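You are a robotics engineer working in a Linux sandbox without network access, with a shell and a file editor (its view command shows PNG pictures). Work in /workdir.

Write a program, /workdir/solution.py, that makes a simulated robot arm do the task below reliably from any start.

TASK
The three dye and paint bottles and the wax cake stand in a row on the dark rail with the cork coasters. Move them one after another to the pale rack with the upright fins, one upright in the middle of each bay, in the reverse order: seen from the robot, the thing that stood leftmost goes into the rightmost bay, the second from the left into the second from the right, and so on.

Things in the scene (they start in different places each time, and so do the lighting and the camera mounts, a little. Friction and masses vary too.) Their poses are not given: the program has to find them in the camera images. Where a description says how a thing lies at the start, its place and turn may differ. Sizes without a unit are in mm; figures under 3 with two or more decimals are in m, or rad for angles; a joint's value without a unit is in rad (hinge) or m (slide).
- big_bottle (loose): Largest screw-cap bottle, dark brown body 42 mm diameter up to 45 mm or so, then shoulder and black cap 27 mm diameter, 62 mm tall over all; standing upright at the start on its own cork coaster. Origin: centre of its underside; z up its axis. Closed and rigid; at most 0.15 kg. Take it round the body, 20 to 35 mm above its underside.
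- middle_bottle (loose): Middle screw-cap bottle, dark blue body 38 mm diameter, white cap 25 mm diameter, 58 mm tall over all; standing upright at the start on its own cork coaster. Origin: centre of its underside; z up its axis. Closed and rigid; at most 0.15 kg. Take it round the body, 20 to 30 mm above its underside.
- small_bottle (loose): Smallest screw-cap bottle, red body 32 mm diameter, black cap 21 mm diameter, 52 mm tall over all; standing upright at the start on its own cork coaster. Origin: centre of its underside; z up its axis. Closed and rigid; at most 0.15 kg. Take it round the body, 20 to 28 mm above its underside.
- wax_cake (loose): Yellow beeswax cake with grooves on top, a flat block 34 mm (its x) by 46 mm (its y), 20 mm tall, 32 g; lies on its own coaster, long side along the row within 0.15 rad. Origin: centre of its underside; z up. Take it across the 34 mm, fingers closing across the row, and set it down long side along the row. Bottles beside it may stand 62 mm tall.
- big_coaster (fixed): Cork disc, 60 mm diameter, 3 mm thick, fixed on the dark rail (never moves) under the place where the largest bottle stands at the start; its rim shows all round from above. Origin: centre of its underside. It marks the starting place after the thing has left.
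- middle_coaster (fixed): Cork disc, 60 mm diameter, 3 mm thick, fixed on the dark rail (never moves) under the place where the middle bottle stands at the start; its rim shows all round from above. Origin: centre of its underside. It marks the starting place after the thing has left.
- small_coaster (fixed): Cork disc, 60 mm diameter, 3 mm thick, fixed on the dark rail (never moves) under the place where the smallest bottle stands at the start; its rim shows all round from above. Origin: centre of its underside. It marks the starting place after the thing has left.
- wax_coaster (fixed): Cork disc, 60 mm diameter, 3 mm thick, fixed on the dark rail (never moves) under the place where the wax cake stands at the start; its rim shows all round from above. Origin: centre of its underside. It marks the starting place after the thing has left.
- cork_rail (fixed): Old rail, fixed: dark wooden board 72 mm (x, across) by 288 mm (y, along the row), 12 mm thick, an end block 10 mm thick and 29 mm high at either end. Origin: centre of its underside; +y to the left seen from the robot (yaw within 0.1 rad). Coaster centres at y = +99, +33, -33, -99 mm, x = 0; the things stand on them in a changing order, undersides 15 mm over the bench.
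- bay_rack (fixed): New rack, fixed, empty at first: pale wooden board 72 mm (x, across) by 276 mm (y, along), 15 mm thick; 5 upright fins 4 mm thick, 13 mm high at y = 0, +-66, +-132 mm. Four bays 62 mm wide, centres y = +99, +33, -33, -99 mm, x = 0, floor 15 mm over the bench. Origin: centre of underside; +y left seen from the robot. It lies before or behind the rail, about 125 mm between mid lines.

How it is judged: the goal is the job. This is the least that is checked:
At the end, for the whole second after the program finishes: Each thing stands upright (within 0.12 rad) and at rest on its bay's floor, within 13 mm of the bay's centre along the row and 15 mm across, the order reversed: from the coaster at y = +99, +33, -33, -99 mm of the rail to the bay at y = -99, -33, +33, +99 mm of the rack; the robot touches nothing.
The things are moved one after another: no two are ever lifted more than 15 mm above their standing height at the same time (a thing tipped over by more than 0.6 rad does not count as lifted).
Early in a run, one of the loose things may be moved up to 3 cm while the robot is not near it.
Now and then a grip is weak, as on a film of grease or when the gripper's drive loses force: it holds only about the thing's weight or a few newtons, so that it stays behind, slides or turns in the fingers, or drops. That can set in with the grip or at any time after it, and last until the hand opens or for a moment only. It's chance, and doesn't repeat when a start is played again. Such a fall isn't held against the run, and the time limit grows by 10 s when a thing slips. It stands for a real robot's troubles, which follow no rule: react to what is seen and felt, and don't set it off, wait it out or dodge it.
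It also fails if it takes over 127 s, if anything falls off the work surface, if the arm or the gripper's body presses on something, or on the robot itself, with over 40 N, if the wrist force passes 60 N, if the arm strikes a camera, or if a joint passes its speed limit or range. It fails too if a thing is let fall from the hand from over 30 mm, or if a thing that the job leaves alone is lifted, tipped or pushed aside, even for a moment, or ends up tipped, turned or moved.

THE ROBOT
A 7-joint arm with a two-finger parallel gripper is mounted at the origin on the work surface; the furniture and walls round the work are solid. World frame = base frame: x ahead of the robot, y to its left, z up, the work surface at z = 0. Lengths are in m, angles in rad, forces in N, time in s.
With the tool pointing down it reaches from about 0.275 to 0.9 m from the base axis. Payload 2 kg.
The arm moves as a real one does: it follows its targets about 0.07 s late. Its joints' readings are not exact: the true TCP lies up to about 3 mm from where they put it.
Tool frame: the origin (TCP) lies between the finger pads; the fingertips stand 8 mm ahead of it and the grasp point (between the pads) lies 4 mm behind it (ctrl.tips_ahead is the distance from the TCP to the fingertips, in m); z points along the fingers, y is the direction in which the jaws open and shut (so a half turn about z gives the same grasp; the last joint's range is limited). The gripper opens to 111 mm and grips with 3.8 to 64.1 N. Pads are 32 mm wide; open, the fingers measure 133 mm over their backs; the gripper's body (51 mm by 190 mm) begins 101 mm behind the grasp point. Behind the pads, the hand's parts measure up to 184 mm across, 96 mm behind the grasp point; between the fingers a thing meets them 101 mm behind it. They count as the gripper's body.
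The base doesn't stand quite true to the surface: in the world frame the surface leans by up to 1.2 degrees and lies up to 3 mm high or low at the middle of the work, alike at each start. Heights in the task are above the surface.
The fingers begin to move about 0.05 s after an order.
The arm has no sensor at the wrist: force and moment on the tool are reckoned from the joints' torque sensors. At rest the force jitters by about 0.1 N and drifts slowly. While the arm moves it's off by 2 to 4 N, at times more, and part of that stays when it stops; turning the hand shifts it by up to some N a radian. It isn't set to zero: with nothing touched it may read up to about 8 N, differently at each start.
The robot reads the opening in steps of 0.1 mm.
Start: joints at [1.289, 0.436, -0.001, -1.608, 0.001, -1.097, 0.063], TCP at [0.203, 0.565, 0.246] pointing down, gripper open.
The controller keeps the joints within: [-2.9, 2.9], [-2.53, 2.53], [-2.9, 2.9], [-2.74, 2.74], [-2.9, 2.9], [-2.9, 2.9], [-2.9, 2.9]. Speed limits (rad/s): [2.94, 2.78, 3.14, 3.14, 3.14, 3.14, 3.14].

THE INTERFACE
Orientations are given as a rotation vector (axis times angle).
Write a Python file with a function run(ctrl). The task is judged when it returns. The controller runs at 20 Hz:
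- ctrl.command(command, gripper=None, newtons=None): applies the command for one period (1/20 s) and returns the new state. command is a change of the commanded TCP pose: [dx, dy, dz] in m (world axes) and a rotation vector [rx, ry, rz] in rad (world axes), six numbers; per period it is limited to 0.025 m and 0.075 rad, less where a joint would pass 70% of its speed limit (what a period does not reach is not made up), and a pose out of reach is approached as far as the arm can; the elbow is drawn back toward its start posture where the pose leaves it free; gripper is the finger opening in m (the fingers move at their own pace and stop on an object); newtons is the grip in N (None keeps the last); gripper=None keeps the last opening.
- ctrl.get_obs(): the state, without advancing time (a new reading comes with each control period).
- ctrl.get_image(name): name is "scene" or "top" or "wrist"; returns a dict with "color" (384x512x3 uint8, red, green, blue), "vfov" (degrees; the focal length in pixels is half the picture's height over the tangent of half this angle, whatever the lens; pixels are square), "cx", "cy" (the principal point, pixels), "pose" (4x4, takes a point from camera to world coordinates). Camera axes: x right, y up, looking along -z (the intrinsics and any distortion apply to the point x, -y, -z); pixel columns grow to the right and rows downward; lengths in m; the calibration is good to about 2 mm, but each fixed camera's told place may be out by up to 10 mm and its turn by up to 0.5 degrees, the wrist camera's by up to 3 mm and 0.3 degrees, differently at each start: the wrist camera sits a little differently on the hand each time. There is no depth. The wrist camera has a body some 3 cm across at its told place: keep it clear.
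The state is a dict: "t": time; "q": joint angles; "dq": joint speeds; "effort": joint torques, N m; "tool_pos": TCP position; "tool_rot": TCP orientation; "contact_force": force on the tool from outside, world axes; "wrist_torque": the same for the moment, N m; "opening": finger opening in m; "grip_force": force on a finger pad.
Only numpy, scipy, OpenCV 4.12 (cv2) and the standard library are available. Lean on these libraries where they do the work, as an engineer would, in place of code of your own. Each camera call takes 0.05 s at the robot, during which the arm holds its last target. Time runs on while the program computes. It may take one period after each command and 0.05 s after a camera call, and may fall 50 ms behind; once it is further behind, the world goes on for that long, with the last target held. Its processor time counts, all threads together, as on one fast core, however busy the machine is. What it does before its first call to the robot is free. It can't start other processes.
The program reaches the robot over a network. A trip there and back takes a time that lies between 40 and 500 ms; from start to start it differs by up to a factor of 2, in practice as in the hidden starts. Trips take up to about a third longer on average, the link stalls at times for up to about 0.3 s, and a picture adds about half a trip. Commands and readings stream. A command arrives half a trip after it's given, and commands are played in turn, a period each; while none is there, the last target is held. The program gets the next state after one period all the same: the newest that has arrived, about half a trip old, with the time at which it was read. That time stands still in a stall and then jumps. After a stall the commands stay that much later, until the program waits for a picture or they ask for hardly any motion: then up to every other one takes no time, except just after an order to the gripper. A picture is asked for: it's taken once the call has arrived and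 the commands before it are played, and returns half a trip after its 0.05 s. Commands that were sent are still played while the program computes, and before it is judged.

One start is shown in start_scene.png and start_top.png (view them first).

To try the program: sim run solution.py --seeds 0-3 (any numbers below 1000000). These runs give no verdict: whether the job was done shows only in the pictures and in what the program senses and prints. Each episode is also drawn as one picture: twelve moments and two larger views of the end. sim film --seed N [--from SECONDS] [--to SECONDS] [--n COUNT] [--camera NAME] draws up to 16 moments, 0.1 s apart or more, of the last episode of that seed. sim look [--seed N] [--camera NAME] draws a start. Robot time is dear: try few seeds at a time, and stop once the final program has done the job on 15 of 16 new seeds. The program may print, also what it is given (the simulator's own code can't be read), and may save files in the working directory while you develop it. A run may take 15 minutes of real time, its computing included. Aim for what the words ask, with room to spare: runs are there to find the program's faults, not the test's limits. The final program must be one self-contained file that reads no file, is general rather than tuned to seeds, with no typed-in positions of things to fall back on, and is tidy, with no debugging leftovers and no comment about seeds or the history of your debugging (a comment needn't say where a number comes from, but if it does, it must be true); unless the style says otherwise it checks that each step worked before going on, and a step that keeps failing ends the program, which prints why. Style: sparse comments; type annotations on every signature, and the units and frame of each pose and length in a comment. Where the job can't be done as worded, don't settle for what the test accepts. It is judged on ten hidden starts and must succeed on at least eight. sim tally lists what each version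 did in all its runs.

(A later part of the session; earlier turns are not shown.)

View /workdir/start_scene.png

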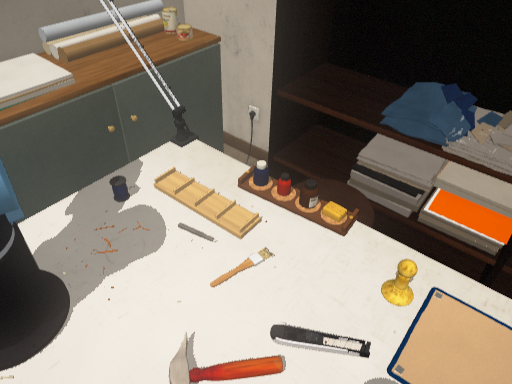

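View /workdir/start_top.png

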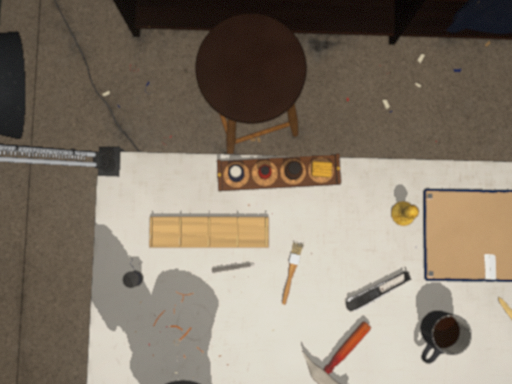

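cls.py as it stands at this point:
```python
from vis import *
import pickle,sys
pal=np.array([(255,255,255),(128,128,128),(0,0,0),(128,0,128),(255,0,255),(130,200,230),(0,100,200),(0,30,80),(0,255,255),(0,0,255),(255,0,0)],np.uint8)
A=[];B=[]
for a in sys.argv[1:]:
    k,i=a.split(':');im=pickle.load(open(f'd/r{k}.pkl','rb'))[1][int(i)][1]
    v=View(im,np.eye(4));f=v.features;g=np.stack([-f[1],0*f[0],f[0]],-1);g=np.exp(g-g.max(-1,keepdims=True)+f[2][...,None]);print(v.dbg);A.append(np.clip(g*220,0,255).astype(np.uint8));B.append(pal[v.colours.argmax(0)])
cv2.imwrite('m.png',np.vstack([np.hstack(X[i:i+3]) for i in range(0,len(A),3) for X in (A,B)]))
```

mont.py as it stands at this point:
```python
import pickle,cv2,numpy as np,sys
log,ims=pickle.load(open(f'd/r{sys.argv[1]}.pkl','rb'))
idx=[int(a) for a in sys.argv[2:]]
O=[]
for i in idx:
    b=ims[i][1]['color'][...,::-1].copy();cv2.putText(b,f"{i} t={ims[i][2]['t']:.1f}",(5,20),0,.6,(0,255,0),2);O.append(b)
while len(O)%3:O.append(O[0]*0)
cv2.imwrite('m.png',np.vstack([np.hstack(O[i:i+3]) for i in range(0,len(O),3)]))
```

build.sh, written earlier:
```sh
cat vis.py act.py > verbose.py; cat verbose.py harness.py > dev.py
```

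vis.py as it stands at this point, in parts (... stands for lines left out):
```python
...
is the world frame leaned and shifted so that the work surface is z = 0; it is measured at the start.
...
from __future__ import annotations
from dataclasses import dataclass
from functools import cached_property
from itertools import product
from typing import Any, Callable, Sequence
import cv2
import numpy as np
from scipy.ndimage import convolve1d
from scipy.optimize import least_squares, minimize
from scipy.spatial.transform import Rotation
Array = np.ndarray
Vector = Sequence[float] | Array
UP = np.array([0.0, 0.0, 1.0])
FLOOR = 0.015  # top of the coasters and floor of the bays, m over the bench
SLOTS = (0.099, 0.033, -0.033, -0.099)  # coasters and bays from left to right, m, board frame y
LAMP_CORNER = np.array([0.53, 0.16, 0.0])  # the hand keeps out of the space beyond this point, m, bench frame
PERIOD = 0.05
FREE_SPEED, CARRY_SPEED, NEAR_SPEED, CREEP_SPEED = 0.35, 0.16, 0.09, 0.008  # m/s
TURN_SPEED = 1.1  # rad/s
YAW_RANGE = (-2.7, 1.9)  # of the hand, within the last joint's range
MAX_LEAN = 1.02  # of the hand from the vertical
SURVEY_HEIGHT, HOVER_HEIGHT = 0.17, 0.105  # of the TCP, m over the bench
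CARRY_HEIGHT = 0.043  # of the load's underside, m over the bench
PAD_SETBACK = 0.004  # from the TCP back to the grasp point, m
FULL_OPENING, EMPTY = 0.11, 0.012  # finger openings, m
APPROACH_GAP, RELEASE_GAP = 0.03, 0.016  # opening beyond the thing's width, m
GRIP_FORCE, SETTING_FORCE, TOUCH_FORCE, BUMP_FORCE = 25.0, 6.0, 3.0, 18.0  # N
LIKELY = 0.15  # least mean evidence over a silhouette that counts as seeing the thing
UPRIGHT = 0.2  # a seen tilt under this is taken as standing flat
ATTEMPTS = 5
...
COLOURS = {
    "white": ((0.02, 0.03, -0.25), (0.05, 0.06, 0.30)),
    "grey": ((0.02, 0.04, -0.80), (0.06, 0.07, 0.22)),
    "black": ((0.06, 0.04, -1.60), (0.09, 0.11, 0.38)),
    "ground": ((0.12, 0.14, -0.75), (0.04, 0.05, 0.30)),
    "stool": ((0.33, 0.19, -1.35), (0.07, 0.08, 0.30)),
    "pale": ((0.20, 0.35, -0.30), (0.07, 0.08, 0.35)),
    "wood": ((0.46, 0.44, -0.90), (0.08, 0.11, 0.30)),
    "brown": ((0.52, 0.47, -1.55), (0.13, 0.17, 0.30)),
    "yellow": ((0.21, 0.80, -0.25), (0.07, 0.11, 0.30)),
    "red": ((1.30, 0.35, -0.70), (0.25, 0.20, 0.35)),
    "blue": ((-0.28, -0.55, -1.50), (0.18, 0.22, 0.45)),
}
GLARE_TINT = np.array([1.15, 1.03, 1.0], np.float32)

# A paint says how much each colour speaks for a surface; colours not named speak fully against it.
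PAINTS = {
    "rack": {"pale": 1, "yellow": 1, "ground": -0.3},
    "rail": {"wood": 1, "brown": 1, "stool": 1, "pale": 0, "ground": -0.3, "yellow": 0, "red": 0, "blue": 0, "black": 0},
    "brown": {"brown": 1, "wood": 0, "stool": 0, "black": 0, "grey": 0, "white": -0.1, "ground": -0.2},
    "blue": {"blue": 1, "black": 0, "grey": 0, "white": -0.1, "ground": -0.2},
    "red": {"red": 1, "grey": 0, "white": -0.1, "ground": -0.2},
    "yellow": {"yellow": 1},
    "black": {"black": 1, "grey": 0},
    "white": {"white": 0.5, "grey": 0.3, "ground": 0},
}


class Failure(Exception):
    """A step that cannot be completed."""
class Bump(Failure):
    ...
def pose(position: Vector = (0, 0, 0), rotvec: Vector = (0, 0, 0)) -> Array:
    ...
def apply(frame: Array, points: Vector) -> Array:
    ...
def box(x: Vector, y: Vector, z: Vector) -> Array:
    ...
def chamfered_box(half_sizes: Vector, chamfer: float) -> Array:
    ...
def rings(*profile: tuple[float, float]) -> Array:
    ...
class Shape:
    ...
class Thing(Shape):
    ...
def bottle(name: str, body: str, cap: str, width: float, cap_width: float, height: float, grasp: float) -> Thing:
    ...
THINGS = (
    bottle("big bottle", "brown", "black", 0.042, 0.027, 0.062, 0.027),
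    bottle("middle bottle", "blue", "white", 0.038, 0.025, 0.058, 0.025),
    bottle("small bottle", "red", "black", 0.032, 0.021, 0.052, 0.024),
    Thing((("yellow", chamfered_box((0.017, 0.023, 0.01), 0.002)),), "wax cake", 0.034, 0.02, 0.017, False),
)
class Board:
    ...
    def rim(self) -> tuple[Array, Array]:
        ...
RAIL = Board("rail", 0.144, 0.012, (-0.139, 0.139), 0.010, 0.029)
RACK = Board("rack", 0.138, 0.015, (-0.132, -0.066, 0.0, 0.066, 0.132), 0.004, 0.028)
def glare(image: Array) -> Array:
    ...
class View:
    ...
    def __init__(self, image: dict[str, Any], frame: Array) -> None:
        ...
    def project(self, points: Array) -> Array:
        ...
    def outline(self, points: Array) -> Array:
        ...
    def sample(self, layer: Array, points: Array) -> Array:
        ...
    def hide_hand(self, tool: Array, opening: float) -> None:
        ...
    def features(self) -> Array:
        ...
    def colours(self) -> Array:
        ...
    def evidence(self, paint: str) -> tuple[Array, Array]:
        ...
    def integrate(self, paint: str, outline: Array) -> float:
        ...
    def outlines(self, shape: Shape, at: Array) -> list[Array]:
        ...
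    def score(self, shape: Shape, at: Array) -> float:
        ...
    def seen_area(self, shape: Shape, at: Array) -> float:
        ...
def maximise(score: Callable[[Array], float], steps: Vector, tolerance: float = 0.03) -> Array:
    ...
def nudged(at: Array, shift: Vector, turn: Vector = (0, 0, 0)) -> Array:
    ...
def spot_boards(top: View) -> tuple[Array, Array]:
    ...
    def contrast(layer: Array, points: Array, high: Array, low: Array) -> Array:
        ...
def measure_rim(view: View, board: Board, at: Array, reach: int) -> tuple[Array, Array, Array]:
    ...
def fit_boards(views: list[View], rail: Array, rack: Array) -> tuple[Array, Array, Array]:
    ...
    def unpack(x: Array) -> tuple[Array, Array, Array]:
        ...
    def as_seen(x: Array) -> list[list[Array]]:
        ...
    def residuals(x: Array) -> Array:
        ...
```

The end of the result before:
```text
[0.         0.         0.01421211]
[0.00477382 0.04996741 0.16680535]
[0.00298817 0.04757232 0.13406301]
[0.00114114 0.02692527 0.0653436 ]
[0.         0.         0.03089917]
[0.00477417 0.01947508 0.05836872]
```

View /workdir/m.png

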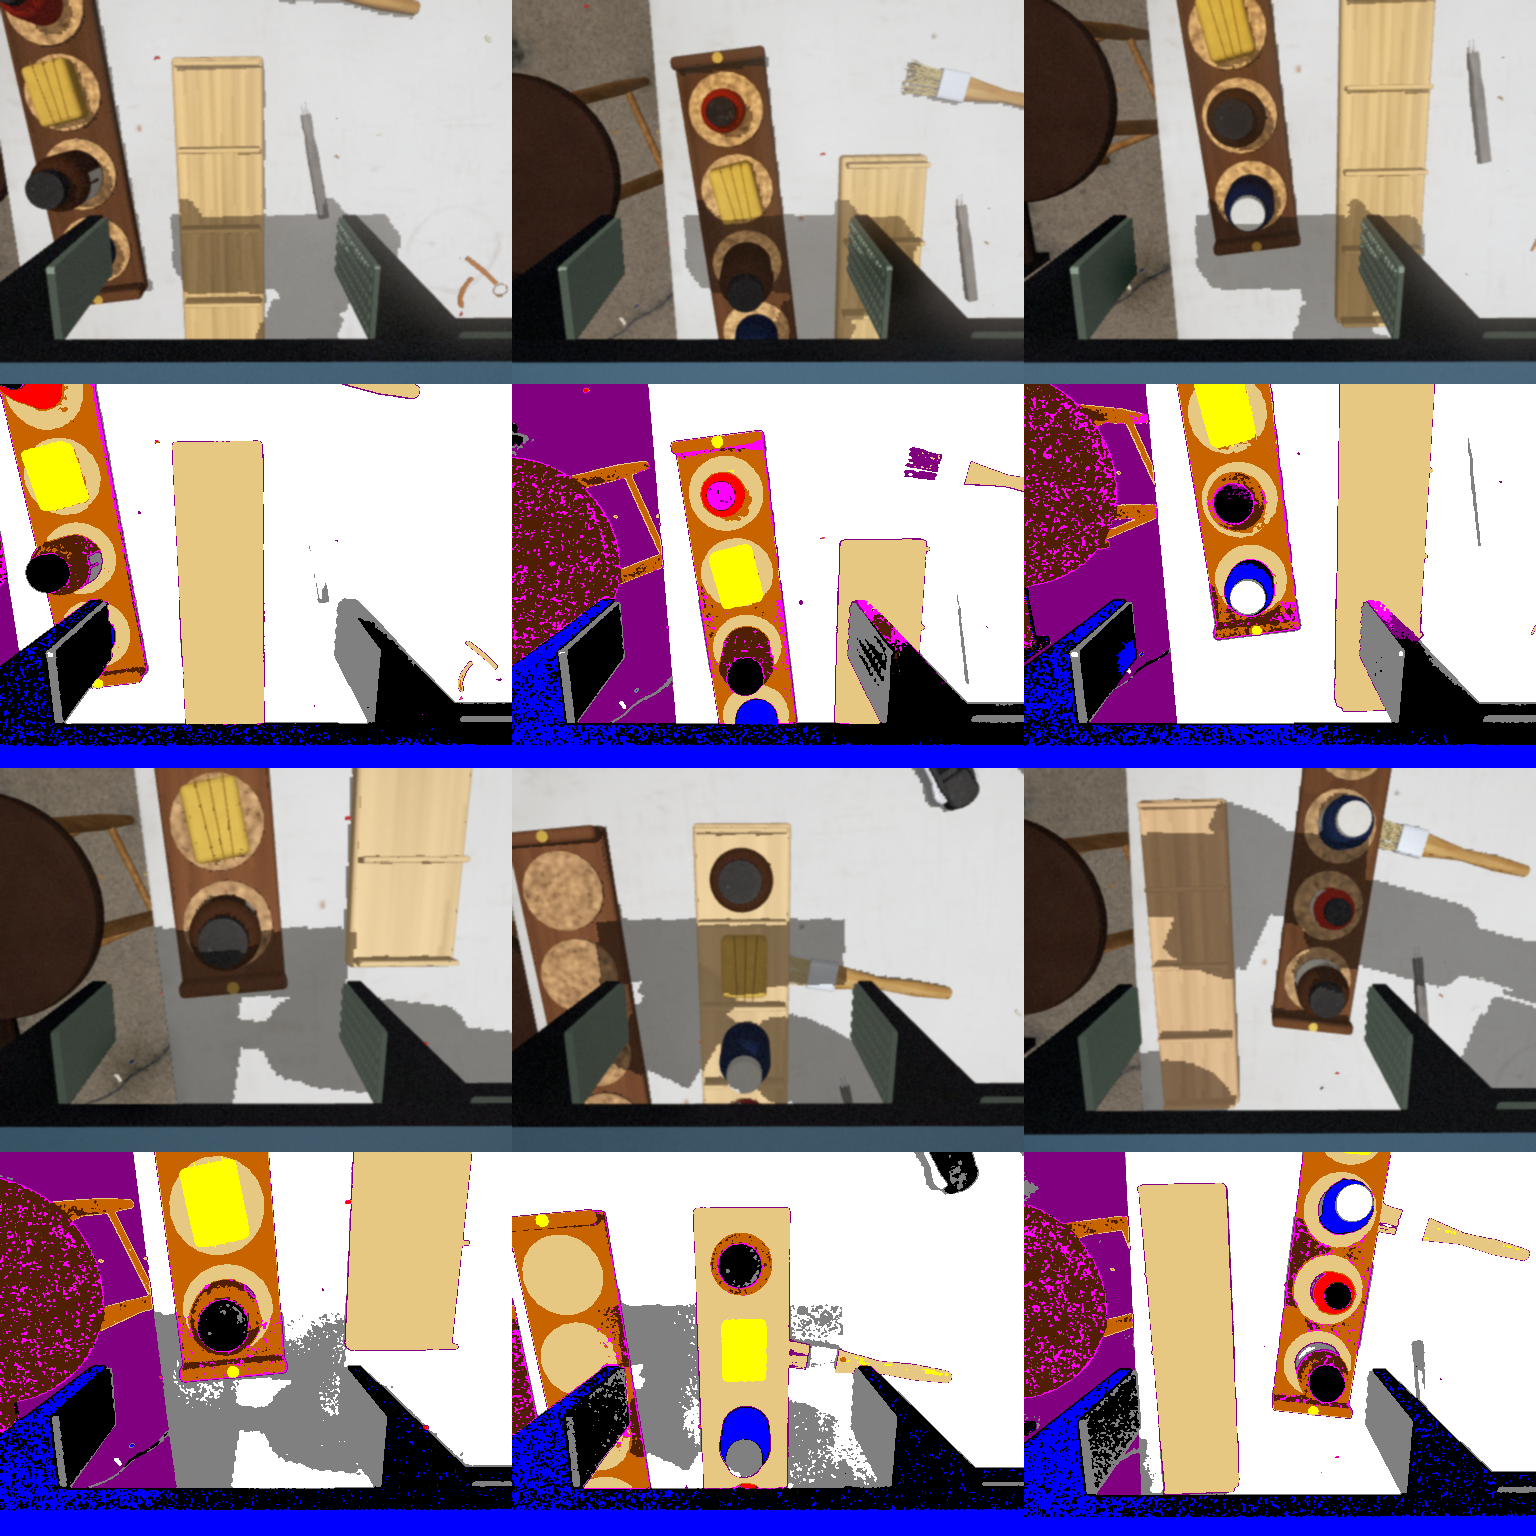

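```bash
cd /workdir; python3 - <<'E'
s=open('vis.py').read()
s=s.replace('"brown": {"brown": 1, "wood": 0, "stool": 0,','"brown": {"brown": 1, "wood": 0.3, "stool": 0.3,').replace('"black": {"black": 1, "grey": 0}','"black": {"black": 1, "grey": 0.2, "stool": 0.1, "ground": 0}')
open('vis.py','w').write(s)
E
cat > t.py <<'E'
from vis import *
import pickle,time
D=pickle.load(open('d/p0.pkl','rb'))
O=[]
for s in range(30):
    im=dict(D['top']);b=cv2.imread(f'lk/top_{s}.png');im['color']=b[...,::-1].copy();v=View(im,np.eye(4));r=spot_boards(v)
    print(s,round(abs(r[0][0,3]-r[1][0,3]),3),round(r[0][1,3],2),round(r[1][1,3],2),end=' | ')
    for p,h,c in zip(r,(.144,.138),((0,0,255),(0,255,0))):
        q=apply(p,np.array([[.036,h,.015],[.036,-h,.015],[-.036,-h,.015],[-.036,h,.015]]))
        cv2.polylines(b,[v.project(q).round().astype(np.int32)],True,c)
    O.append(b[110:270,130:400])
cv2.imwrite('m.png',np.vstack([np.hstack(O[i:i+5]) for i in range(0,30,5)]))
E
python3 t.py; sh build.sh; sim run dev.py --seeds 1,9,14,16
```

View /workdir/m.png

```text
0 0.122 -0.22 -0.14 | 1 0.121 -0.11 -0.03 | 2 0.126 -0.19 -0.12 | 3 0.126 -0.22 -0.22 | 4 0.103 -0.13 -0.15 | 5 0.118 -0.21 -0.09 | 6 0.111 -0.22 -0.17 | 7 0.13 -0.06 -0.04 | 8 0.13 -0.05 -0.18 | 9 0.113 -0.11 -0.19 | 10 0.119 -0.17 -0.2 | 11 0.111 -0.19 -0.14 | 12 0.1 -0.2 -0.05 | 13 0.109 -0.09 -0.06 | 14 0.104 -0.16 -0.17 | 15 0.107 -0.09 -0.18 | 16 0.111 -0.27 -0.16 | 17 0.112 -0.2 -0.15 | 18 0.136 -0.16 -0.11 | 19 0.124 -0.12 -0.06 | 20 0.126 -0.26 -0.13 | 21 0.109 -0.12 -0.07 | 22 0.117 -0.07 -0.21 | 23 0.102 -0.13 -0.13 | 24 0.133 -0.16 -0.2 | 25 0.114 -0.17 -0.17 | 26 0.131 -0.18 -0.15 | 27 0.132 -0.1 -0.16 | 28 0.117 -0.02 -0.19 | 29 0.101 -0.17 -0.28 | seed 1: ran (72.36 s, 1.88 s of it while the program computed)
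  peaks (forces smoothed over 0.04 s; joint_speed as a share of its limit): {'wrist_N': 12.94, 'joint_speed': 0.31}
  printed:
    boards [    2.2    21.     -6.6    10.9    -8.7    15.8     9.1    -9.8     7.4 -1446.3 -1009.7    -0.2     1.2     9.6] [36, 61, 49, 69, 66, 40, 59, 52]
    look middle bottle [-0.9535 -1.8021  0.    ] [ 0.0385 -0.0141] 0.328299082735722 11.4083
    grip [ 0.547  -0.0326  0.036  -1.475   0.      0.    ] 0.0366 24.962470704413136 [ 0.0004 -0.0011 -0.008 ] 0.5782650023562751 14.625
    check [-0.0023 -0.0474] [-0.002   0.0152] 0.0366 24.962242360743403 16.0083
    route 4 [ 0.4371 -0.0312  0.064  -1.5834  0.     -0.    ] [ 0.4357 -0.149   0.064  -1.5834  0.     -0.    ]
    check [-0.0023 -0.0474] [0.0002 0.0067] 0.0366 24.962385578437534 18.4583
    down 0.00035820086028365977 19.9583
    look middle bottle [ 1.6698  0.8622 -0.    ] [ 0.0621 -0.036 ] 0.16966569634790163 22.8833
    look big bottle [-0.1985 -1.1357  0.    ] [0.0199 0.0002] 0.49932803351174415 24.4083
    grip [ 0.5531 -0.0984  0.038  -1.475   0.      0.    ] 0.04087 24.973556622692286 [ 0.0005 -0.0008 -0.0081] 0.695321130501044 27.575
    check [-0.0021 -0.0349] [0.001  0.0067] 0.04087 24.974207920340632 28.8583
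    route 4 [ 0.4363 -0.0969  0.0659 -1.5834  0.0001 -0.    ] [ 0.4365 -0.0828  0.0659 -1.5834  0.0001 -0.    ]
    check [-0.0021 -0.0349] [0.0003 0.001 ] 0.04087 24.97377227192942 30.7083
    down 0.003696978435065154 31.8083
    look big bottle [1.1911 0.2164 0.    ] [ 0.03   -0.0011] 0.41538541735821594 34.7
    look wax cake [-1.1434 -1.3879  0.    ] [-0.0127  0.0498] 0.9545423460629655 36.3417
    grip [ 0.5588 -0.1647  0.032  -1.3346  0.      0.    ] 0.033916 24.99046951532364 [-0.0004 -0.0012  0.0072] 0.9574257619927039 39.5833
    check [0. 0.] [0. 0.] 0.033916 24.990576803684235 40.9
    route 4 [ 0.5588 -0.1647  0.0602 -1.3346  0.      0.    ] [ 0.4373 -0.0178  0.0602 -1.5834 -0.0003  0.    ]
    check [0. 0.] [0. 0.] 0.033916 24.99098002910614 43.575
    down -0.0011323699035111698 45.275
    look wax cake [ 0.7444 -0.4067  0.    ] [ 0.0486 -0.0021] 0.9231384314264958 48.5
    look small bottle [-1.0506 -0.6905  0.    ] [ 0.0569 -0.0158] 0.4078564955757092 50.4417
    grip [ 0.5653 -0.2302  0.035  -1.475   0.      0.    ] 0.030744 24.989125948134188 [-0.0001 -0.001  -0.006 ] 0.6767370730013601 53.65
    check [-0.002  -0.0431] [0.0009 0.0135] 0.030744 24.98916606755813 54.9333
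    route 4 [ 0.5653 -0.2302  0.063  -1.475   0.      0.    ] [ 0.4381  0.0485  0.063  -1.5834  0.     -0.    ]
    check [-0.002  -0.0431] [-0.0002  0.002 ] 0.030744 24.98812790231966 58.475
    down -0.0012537051652885128 60.1917
    look small bottle [ 0.966  -0.2697 -0.    ] [ 0.0735 -0.0446] 0.3295832176384324 63.3333
    look middle bottle [ 0.3548 -0.529   0.    ] [-0.0042 -0.0099] 0.14530479320560846 66.2083
    final middle bottle [1.6588 0.8832]
    look big bottle [ 0.1778 -0.7787  0.    ] [ 0.02  -0.012] 0.4075856010334647 66.2083
    final big bottle [ 1.3759 -0.5451]
    look wax cake [-0.2358  0.5856  0.    ] [0.0803 0.0074] 0.901794831846397 66.2083
    final wax cake [0.5063 0.1853]
    look small bottle [-0.4338  0.7882  0.    ] [ 0.0708 -0.0182] 0.48912255801713905 66.2083
    final small bottle [0.5256 0.5252]
    look middle bottle [-0.0802  0.073   0.    ] [ 0.0671 -0.0265] 0.16554421333532815 67.8083
    look middle bottle [ 0.4054 -0.5578  0.    ] [-0.0015 -0.0056] 0.15627925012365068 70.7083
    final middle bottle [1.99   0.4025]
    look big bottle [0.0521 0.579  0.    ] [ 0.0287 -0.0026] 0.3886523321580582 70.7083
    final big bottle [1.4207 0.0346]
    look wax cake [-0.0365 -0.0698  0.    ] [0.0915 0.0034] 0.9008328583721676 70.7083
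    final wax cake [0.4707 0.1151]
    look small bottle [ 0.0488 -0.3397  0.    ] [ 0.0676 -0.0205] 0.4740203377948966 70.7083
    final small bottle [0.5787 0.1862]
    done: each thing was seen standing in its bay
    dump 91991
seed 9: ran (10.17 s, 0.73 s of it while the program computed)
  peaks (forces smoothed over 0.04 s; joint_speed as a share of its limit): {'wrist_N': 1.96, 'joint_speed': 0.3}
  printed:
    boards [    2.1     7.8    -3.4   -10.9    -3.8    24.1   -10.3    -4.8    13.5 -1338.3 -1047.4    -1.4     1.      4.7] [48, 60, 34, 67, 64, 39, 60, 43]
    stopped: the middle bottle is not seen on the rail
    dump 76001
seed 14: ran (69.12 s, 2.12 s of it while the program computed)
  peaks (forces smoothed over 0.04 s; joint_speed as a share of its limit): {'wrist_N': 13.43, 'joint_speed': 0.31}
  printed:
    boards [    1.     11.8    -0.1     2.4    -7.     -1.6     2.1    -7.1    -9.2 -1490.3 -1125.1    -0.6     0.5     6.7] [46, 59, 51, 69, 66, 57, 58, 45]
    look big bottle [-0.0038 -1.4188  0.    ] [ 0.0501 -0.0196] 0.5442450003173909 9.4417
    grip [ 0.547  -0.0688  0.038  -1.4924  0.      0.    ] 0.040504 24.97310447314189 [ 0.0003  0.0023 -0.0081] 0.60359432718562 12.1833
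    check [-0.0017 -0.0368] [-0.0009 -0.008 ] 0.040504 24.973427497946343 13.325
    route 4 [ 0.4451 -0.074   0.0659 -1.52    0.0001 -0.    ] [ 0.4553 -0.2755  0.0659 -1.52    0.0001 -0.    ]
    check [-0.0017 -0.0368] [-0.0001 -0.0048] 0.040504 24.973502726970487 16.0417
    down -0.0018944853507681172 17.7
    look big bottle [-1.3406 -0.4176  0.    ] [ 0.0557 -0.0124] 0.3567347062640552 20.1583
    look small bottle [-0.5617 -0.6736  0.    ] [ 0.0348 -0.0031] 0.42198867018068287 21.3583
    grip [ 0.5517 -0.1353  0.035  -1.4924  0.      0.    ] 0.030744 24.975753017424722 [ 0.0001  0.0019 -0.0062] 0.6401955008726837 24.1333
    check [-0.0025 -0.0513] [0.0009 0.0094] 0.030744 24.975480361754308 25.2333
    route 4 [ 0.4485 -0.1405  0.0628 -1.52    0.0005 -0.    ] [ 0.452  -0.2098  0.0628 -1.52    0.0005 -0.    ]
    check [-0.0025 -0.0513] [-0.0064 -0.0887] 0.030744 24.97581032497692 27.1417
    down -0.0014046568851268579 28.7417
    look small bottle [-1.2415 -0.4401  0.    ] [0.0572 0.0048] 0.20894406374714844 31.1917
    look middle bottle [-1.3765 -0.9033  0.    ] [ 0.0454 -0.0082] 0.22694875741007273 32.4
    grip [ 0.5564 -0.2016  0.036  -1.4924  0.      0.    ] 0.036844 24.970830678839775 [ 0.0001  0.0019 -0.0081] 0.3828013039196163 35.2333
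    check [-0.0047 -0.0673] [0.0009 0.0068] 0.036844 24.97097668921498 36.3833
    route 4 [ 0.5564 -0.2016  0.064  -1.4924  0.      0.    ] [ 0.4487 -0.1439  0.0639 -1.52    0.0001 -0.    ]
    check [-0.0047 -0.0673] [-0.0012 -0.0149] 0.036844 24.97171561664942 38.2667
    down 0.00335589915441286 39.2667
    look middle bottle [-1.6905  0.2045  0.    ] [ 0.0562 -0.011 ] 0.16943950508847944 41.65
    look wax cake [-1.0738 -0.9977  0.    ] [-0.0861  0.0965] 0.9674648226643088 43.0667
    grip [ 0.5614 -0.2678  0.032  -1.4377  0.      0.    ] 0.033916 24.94188755750656 [0.0002 0.0018 0.007 ] 0.9530452920254083 45.7667
    check [0.0004 0.    ] [-0.0008  0.    ] 0.033916 24.941715002059937 46.9
    route 4 [ 0.5614 -0.2678  0.06   -1.4377  0.      0.    ] [ 0.4453 -0.0779  0.06   -1.52    0.     -0.    ]
    check [0.0004 0.    ] [0.001 0.   ] 0.033916 24.9418044090271 49.6
    down -0.00022622619737979605 51.0417
    look wax cake [-1.2341 -0.0547  0.    ] [0.0655 0.0352] 0.9046229441789242 53.5667
    look big bottle [ 0.5141 -0.2056  0.    ] [ 0.0327 -0.0171] 0.4318170300542137 55.9167
    final big bottle [-0.8571 -0.5804]
    look small bottle [0.3921 0.556  0.    ] [-0.0271 -0.0002] 0.1303155621954729 55.9167
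    final small bottle [-1.2623 -0.3766]
    look middle bottle [-0.1198  0.1909  0.    ] [0.0574 0.0007] 0.1186341216368562 55.9167
    final middle bottle [-1.6779  0.2901]
    look wax cake [-0.261   0.6666  0.    ] [ 0.2232 -0.0269] 0.7420707981461538 55.9167
    final wax cake [-1.2353  0.008 ]
    look small bottle [0.0556 0.1493 0.    ] [ 0.0522 -0.0023] 0.22040619804149295 57.0
    look middle bottle [-0.0264  0.0272  0.    ] [ 0.0591 -0.012 ] 0.16722612321172547 58.1583
    look wax cake [-0.0262  0.0006  0.    ] [0.0798 0.0288] 0.9085223333050166 59.2583
    look big bottle [0.0185 0.0302 0.    ] [ 0.0328 -0.0111] 0.4551832115674665 61.6667
    final big bottle [-0.8371 -0.5511]
    look small bottle [0.2097 0.2342 0.    ] [-0.0277  0.001 ] 0.13568908338022478 61.6667
    final small bottle [-1.1992 -0.2303]
    look middle bottle [-0.1164 -0.0048  0.    ] [ 0.0523 -0.0038] 0.12315794775384764 61.6667
    final middle bottle [-1.7029  0.3186]
    look wax cake [-0.201   0.8999  0.    ] [ 0.2206 -0.0534] 0.735079935200473 61.6667
    final wax cake [-1.2614  0.01  ]
    look small bottle [-0.0802  0.0066  0.    ] [ 0.0525 -0.0033] 0.25053411978233586 62.95
    look middle bottle [0.1084 0.2114 0.    ] [ 0.0756 -0.0138] 0.16258635558823845 64.1417
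    look wax cake [0.0286 0.2382 0.    ] [0.0996 0.005 ] 0.9113677113814561 65.1
    look big bottle [-0.0266  0.1088  0.    ] [ 0.0262 -0.0146] 0.45431530310678936 67.5333
    final big bottle [-0.8581 -0.4411]
    look small bottle [0.4239 0.3873 0.    ] [-0.0309  0.0019] 0.11971388265499647 67.5333
    final small bottle [-1.279  -0.2197]
    look middle bottle [-0.3152 -0.059   0.    ] [ 0.065  -0.0069] 0.1228186762478321 67.5333
    final middle bottle [-1.5839  0.5242]
    look wax cake [-0.2343 -0.3564  0.    ] [ 0.224  -0.0375] 0.7399555721035805 67.5333
    final wax cake [-1.2207  0.2464]
    stopped: not seen standing in its bay: small bottle, middle bottle, wax cake
    dump 14663
seed 16: ran (32.39 s, 2.02 s of it while the program computed)
  peaks (forces smoothed over 0.04 s; joint_speed as a share of its limit): {'wrist_N': 13.12, 'joint_speed': 0.31}
  printed:
    boards [    2.2    12.8     5.4     8.3    11.3    13.8     6.8    11.     -3.5 -1269.3  -867.7    -0.7    -0.1     7.3] [32, 65, 45, 61, 61, 18, 63, 56]
    look small bottle [-0.7572 -1.5235  0.    ] [ 0.052  -0.0103] 0.33973428374024844 9.4667
    grip [ 0.5606 -0.176   0.035  -1.597   0.      0.    ] 0.030622 24.95657252055139 [-0.0003  0.0007 -0.006 ] 0.5476058964347721 12.2417
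    check [-0.001  -0.0474] [0.0001 0.0014] 0.030622 24.956603830220274 13.425
    route 4 [ 0.4482 -0.1846  0.063  -1.4943  0.     -0.    ] [ 0.4542 -0.263   0.063  -1.4943  0.     -0.    ]
    check [-0.001  -0.0474] [-0.0055 -0.0901] 0.030622 24.95657677379768 15.4583
    down -0.0018618196707460705 17.1083
    look small bottle [-1.0615 -1.0215  0.    ] [ 0.0768 -0.0273] 0.1067625449125805 19.6667
    search small bottle [ 0.2365 -0.0563  0.016 ] [ 0.0625 -0.998   0.    ] 0.0 22.95
    search small bottle [ 0.6108 -0.5082  0.0306] [ 0.5633 -0.0005  0.8263] -0.0026483764346043517 30.6917
    stopped: the small bottle is lost from view
    dump 22441
seed 1 drawn, picture: /workdir/pics/film_12_1.png
seed 9 drawn, picture: /workdir/pics/film_12_9.png
seed 14 drawn, picture: /workdir/pics/film_12_14.png
seed 16 drawn, picture: /workdir/pics/film_12_16.png
4 run
```

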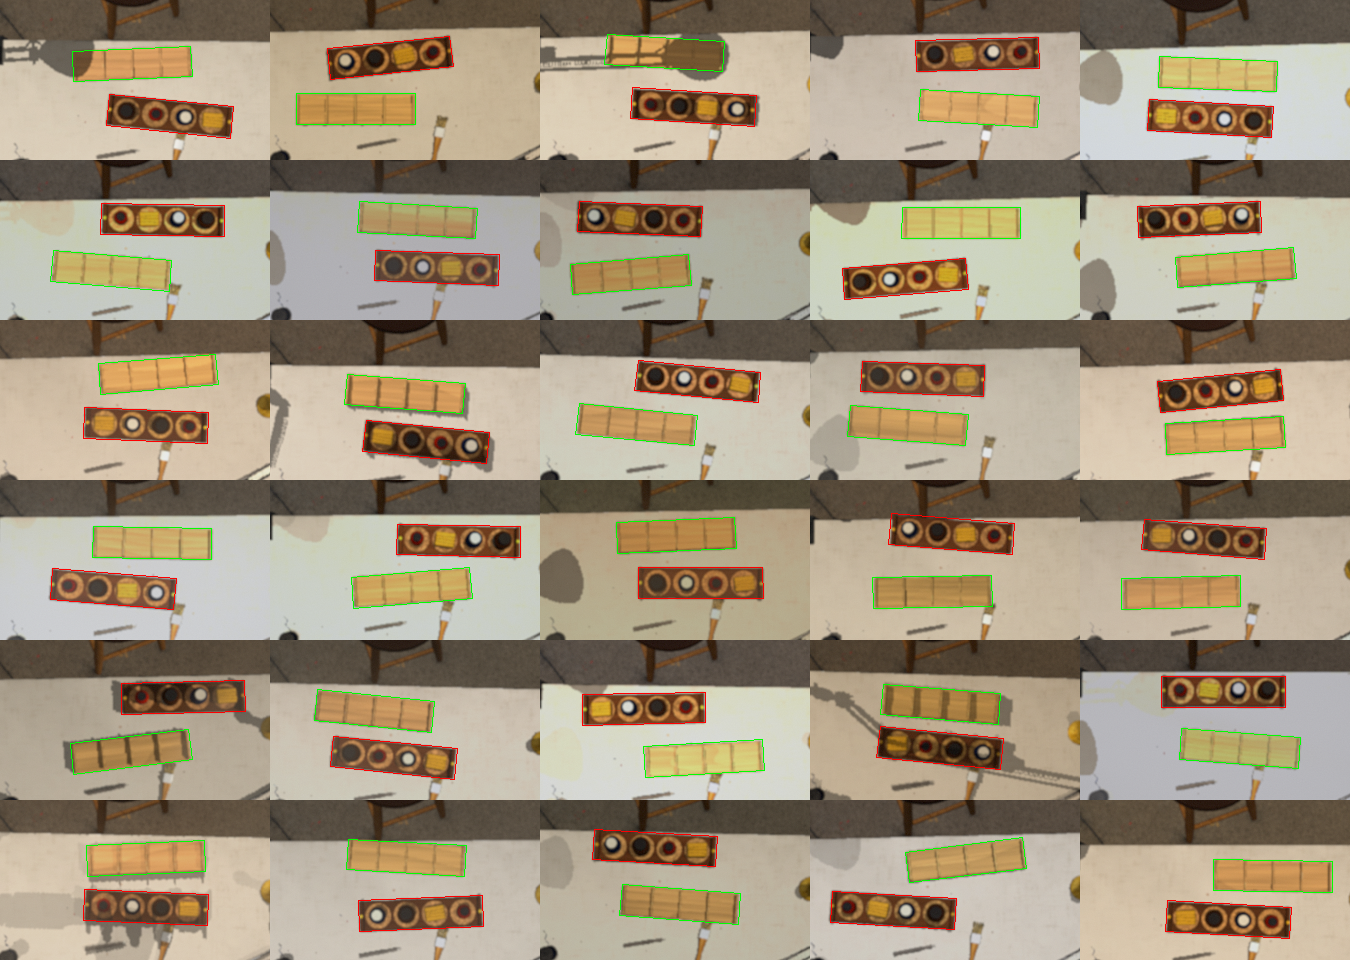

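```bash
cd /workdir; python3 cls.py 76001:4 76001:5 14663:-2 22441:10 22441:9 91991:-1; python3 mont.py 76001 4 5 3; cp m.png m0.png;  python3 cls.py 76001:4 76001:5 14663:-2 22441:10 22441:9 91991:-1
python3 - <<'E'
import pickle,cv2,numpy as np
O=[]
for a in "76001:4 76001:5 14663:-2 22441:10 22441:9 91991:-1".split():
    k,i=a.split(':');O.append(pickle.load(open(f'd/r{k}.pkl','rb'))[1][int(i)][1]['color'][...,::-1])
cv2.imwrite('m0.png',np.vstack([np.hstack(O[:3]),np.hstack(O[3:])]))
E
```

View /workdir/m.png

View /workdir/m0.png

```text
[0.01595775 0.13732175 0.35561111]
[0.01194268 0.13399884 0.37677398]
[4.61953434e-05 1.81154273e-02 8.54683146e-02]
[0.         0.00309027 0.04449864]
[0.         0.         0.01768243]
[9.99206910e-05 5.55248884e-03 5.46254206e-02]
[0.01595775 0.13732175 0.35561111]
[0.01194268 0.13399884 0.37677398]
[4.61953434e-05 1.81154273e-02 8.54683146e-02]
[0.         0.00309027 0.04449864]
[0.         0.         0.01768243]
[9.99206910e-05 5.55248884e-03 5.46254206e-02]
```

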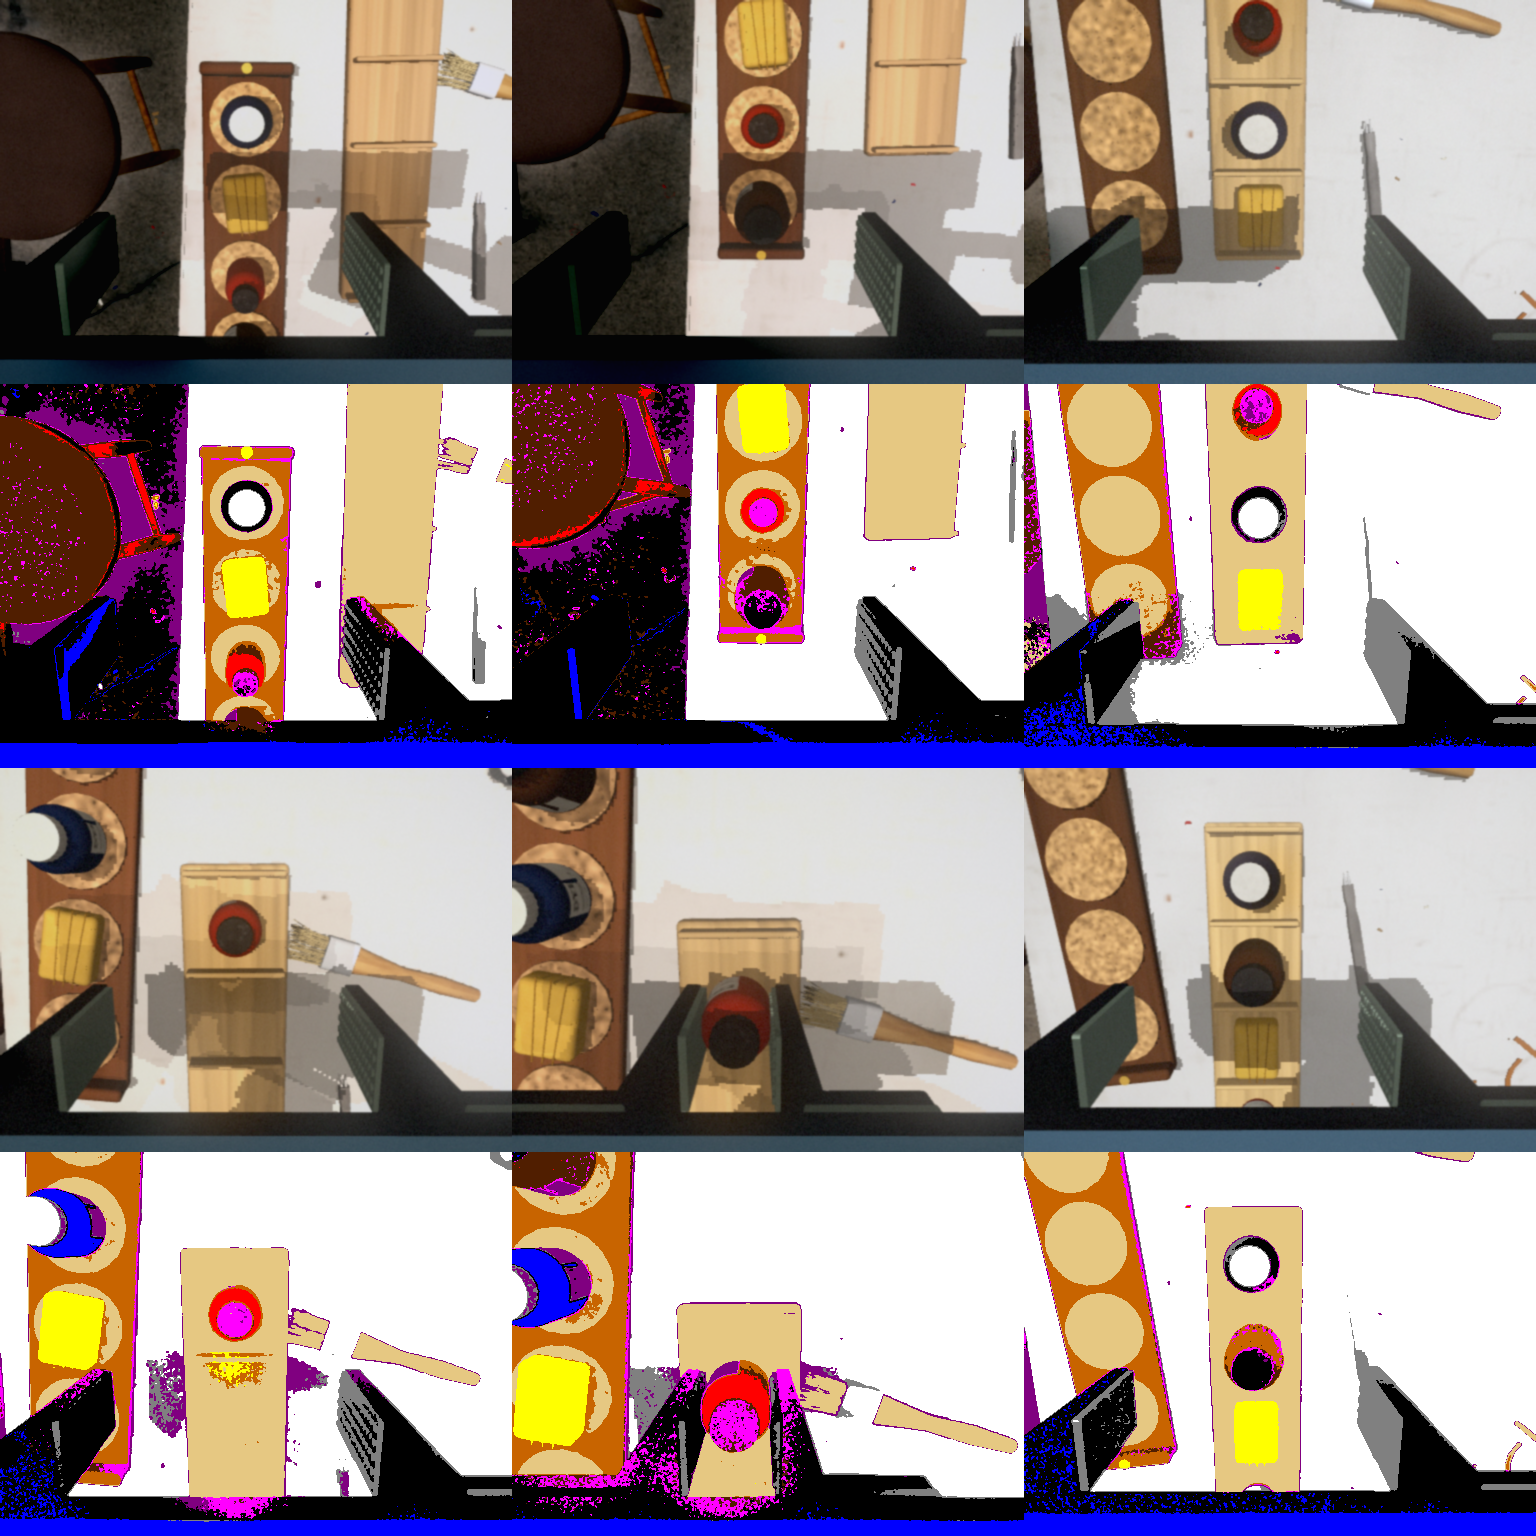

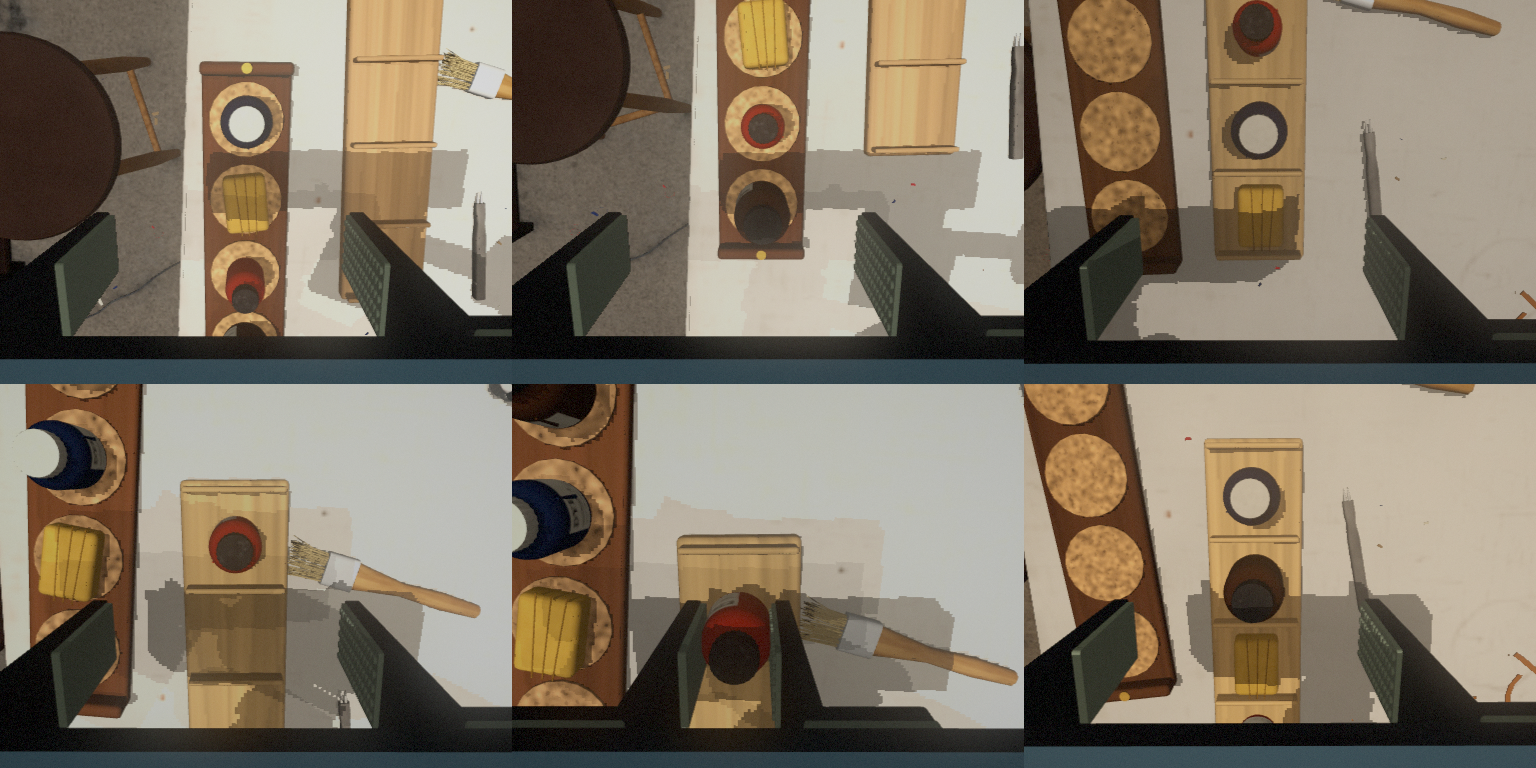

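```bash
cd /workdir; cat > t5.py <<'E'
import pickle,cv2,numpy as np
np.set_printoptions(precision=2,suppress=True,linewidth=220)
O=[]
for k in (91991,14663,22441,76001,71453,27357):
    ims=[i[1]['color'].astype(np.float32) for i in pickle.load(open(f'd/r{k}.pkl','rb'))[1][1:]]
    col=np.mean([i[310:380,200:300,2].mean(1) for i in ims],0);r=310+30+np.argmax(np.diff(col)[30:])
    for sg in (8,15,25,40,70,120):
        B=[cv2.resize(cv2.GaussianBlur(cv2.resize(i,(128,96),interpolation=cv2.INTER_AREA),(0,0),sg/4),(512,384)) for i in ims]
        f=lambda L:np.array([i[r-17:r-5].mean(0).reshape(16,32,3).mean(1) for i in L])
        y,b=f(ims),f(B);base=np.array([i[r+5:r+12,:60].mean() for i in ims])[:,None]*np.ones(3)
        res=[];A=[]
        for c in range(16):
            X=np.c_[b[:,c].ravel(),base.ravel()];w=np.linalg.lstsq(X,y[:,c].ravel(),rcond=None)[0];A.append(w[0]);res.append(np.std(X@w-y[:,c].ravel()))
        print(k,sg,np.mean(res).round(2),np.array(A))
    sg=40
    E=np.min([cv2.GaussianBlur(i.min(2),(0,0),1.5)/cv2.GaussianBlur(i.mean(2),(0,0),sg) for i in ims],0)
    O.append(cv2.applyColorMap(np.clip(E*400,0,255).astype(np.uint8),cv2.COLORMAP_TURBO))
cv2.imwrite('m.png',np.vstack([np.hstack(O[:3]),np.hstack(O[3:])]))
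E
python3 t5.py
```

View /workdir/m.png

```text
91991 8 1.54 [ 0.26  0.51 -0.05 -0.06 -0.07 -0.07 -0.03 -0.02  0.04  0.17  0.31  0.57  0.61  0.66  0.64  0.65]
91991 15 1.8 [ 0.09  0.12 -0.05 -0.04 -0.04 -0.05 -0.05 -0.03 -0.    0.06  0.13  0.3   0.38  0.43  0.43  0.44]
91991 25 1.81 [ 0.02 -0.06 -0.07 -0.04 -0.04 -0.04 -0.04 -0.03 -0.01  0.04  0.12  0.34  0.27  0.38  0.43  0.44]
91991 40 1.84 [-0.   -0.07 -0.1  -0.04 -0.04 -0.04 -0.04 -0.03 -0.01  0.03  0.14  0.28  0.21  0.38  0.46  0.46]
91991 70 2.11 [-0.05 -0.07 -0.08 -0.06 -0.05 -0.04 -0.04 -0.03 -0.02  0.    0.04 -0.    0.07  0.3   0.42  0.4 ]
91991 120 2.39 [-0.05 -0.04 -0.05 -0.05 -0.05 -0.05 -0.06 -0.06 -0.05 -0.04 -0.05 -0.05 -0.02  0.13  0.25  0.25]
14663 8 1.32 [ 0.26  0.34  0.26 -0.02  0.13  0.44  0.67  0.75  0.78  0.72  0.72  0.68  0.92  0.85  0.69  0.69]
14663 15 1.82 [ 0.1   0.16  0.01 -0.02  0.05  0.23  0.43  0.54  0.57  0.52  0.51  0.48  0.74  0.61  0.48  0.47]
14663 25 1.82 [ 0.06  0.11 -0.02 -0.01  0.04  0.17  0.34  0.45  0.47  0.48  0.5   0.59  0.5   0.51  0.47  0.46]
14663 40 1.98 [ 0.06  0.09 -0.04 -0.01  0.04  0.15  0.26  0.35  0.42  0.52  0.6   0.59  0.42  0.5   0.5   0.48]
14663 70 3.03 [-0.   -0.04 -0.06 -0.02  0.05  0.15  0.23  0.31  0.44  0.57  0.56  0.31  0.23  0.38  0.41  0.4 ]
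14663 120 4.11 [-0.05 -0.05 -0.05 -0.03  0.03  0.15  0.26  0.36  0.45  0.46  0.35  0.18  0.05  0.08  0.15  0.17]
22441 8 1.46 [0.45 0.6  0.56 0.69 0.73 0.78 0.82 0.8  0.81 0.79 0.74 0.78 0.93 0.73 0.64 0.62]
22441 15 2.16 [0.2  0.33 0.37 0.47 0.53 0.6  0.64 0.64 0.63 0.58 0.53 0.59 0.72 0.52 0.43 0.39]
22441 25 2.08 [0.13 0.23 0.35 0.42 0.46 0.51 0.57 0.59 0.54 0.51 0.53 0.64 0.53 0.46 0.41 0.38]
22441 40 2.48 [0.08 0.14 0.34 0.43 0.46 0.44 0.43 0.45 0.45 0.5  0.6  0.64 0.43 0.47 0.41 0.37]
22441 70 4.02 [-0.02  0.03  0.26  0.45  0.49  0.41  0.32  0.29  0.33  0.43  0.49  0.31  0.18  0.33  0.35  0.32]
22441 120 5.31 [-0.04 -0.01  0.17  0.37  0.47  0.43  0.31  0.21  0.14  0.11  0.08  0.02 -0.    0.11  0.21  0.21]
76001 8 1.18 [0.72 0.6  0.33 0.   0.02 0.37 0.66 0.62 0.66 0.64 0.57 0.35 0.88 0.73 0.73 0.71]
76001 15 1.64 [ 0.21  0.14  0.02 -0.03 -0.01  0.23  0.44  0.46  0.49  0.41  0.34  0.16  0.26  0.28  0.31  0.22]
76001 25 1.79 [ 0.1   0.06 -0.05 -0.05 -0.01  0.2   0.33  0.41  0.43  0.34  0.29  0.12 -0.01  0.07  0.13  0.06]
76001 40 1.86 [ 0.08  0.01 -0.16 -0.11 -0.01  0.18  0.27  0.35  0.36  0.3   0.29  0.11 -0.16 -0.1   0.04  0.02]
76001 70 1.89 [-0.27 -0.2  -0.22 -0.12 -0.    0.16  0.24  0.26  0.26  0.24  0.21  0.07 -0.1  -0.08 -0.   -0.01]
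76001 120 2.02 [-0.1  -0.07 -0.1  -0.07  0.    0.15  0.22  0.2   0.17  0.16  0.13  0.04 -0.06 -0.05 -0.01 -0.01]
71453 8 1.25 [ 0.16  0.3  -0.04 -0.05 -0.07 -0.09 -0.03  0.04  0.02  0.01  0.03  0.11  0.23  0.1   0.03  0.03]
71453 15 1.27 [ 0.01  0.   -0.05 -0.03 -0.04 -0.06 -0.04 -0.    0.   -0.01  0.    0.01  0.03  0.02  0.    0.  ]
71453 25 1.26 [-0.02 -0.07 -0.05 -0.03 -0.04 -0.04 -0.04 -0.01 -0.   -0.01  0.    0.   -0.    0.   -0.01 -0.01]
71453 40 1.25 [-0.03 -0.08 -0.07 -0.04 -0.04 -0.04 -0.03 -0.01 -0.01 -0.01 -0.   -0.01 -0.01 -0.   -0.01 -0.02]
71453 70 1.2 [-0.06 -0.08 -0.06 -0.06 -0.04 -0.03 -0.03 -0.02 -0.03 -0.05 -0.08 -0.07 -0.04 -0.02 -0.02 -0.02]
71453 120 1.1 [-0.05 -0.05 -0.04 -0.05 -0.05 -0.05 -0.05 -0.05 -0.06 -0.07 -0.07 -0.06 -0.05 -0.04 -0.04 -0.04]
27357 8 0.94 [ 0.12  0.15 -0.09 -0.04 -0.05 -0.12 -0.06 -0.05 -0.06 -0.02 -0.03 -0.03  0.07  0.   -0.   -0.  ]
27357 15 0.93 [ 0.02 -0.03 -0.06 -0.03 -0.03 -0.06 -0.05 -0.04 -0.04 -0.01 -0.02 -0.03 -0.03 -0.   -0.   -0.  ]
27357 25 0.89 [-0.01 -0.08 -0.09 -0.03 -0.03 -0.05 -0.05 -0.04 -0.03 -0.01 -0.02 -0.08 -0.02 -0.01 -0.01 -0.01]
27357 40 0.84 [-0.02 -0.06 -0.1  -0.05 -0.03 -0.04 -0.04 -0.04 -0.03 -0.02 -0.04 -0.08 -0.02 -0.01 -0.01 -0.01]
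27357 70 0.77 [-0.03 -0.05 -0.06 -0.05 -0.04 -0.04 -0.03 -0.03 -0.03 -0.04 -0.05 -0.04 -0.03 -0.02 -0.02 -0.02]
27357 120 0.69 [-0.03 -0.04 -0.04 -0.04 -0.03 -0.04 -0.03 -0.04 -0.04 -0.03 -0.03 -0.03 -0.03 -0.02 -0.02 -0.02]
```

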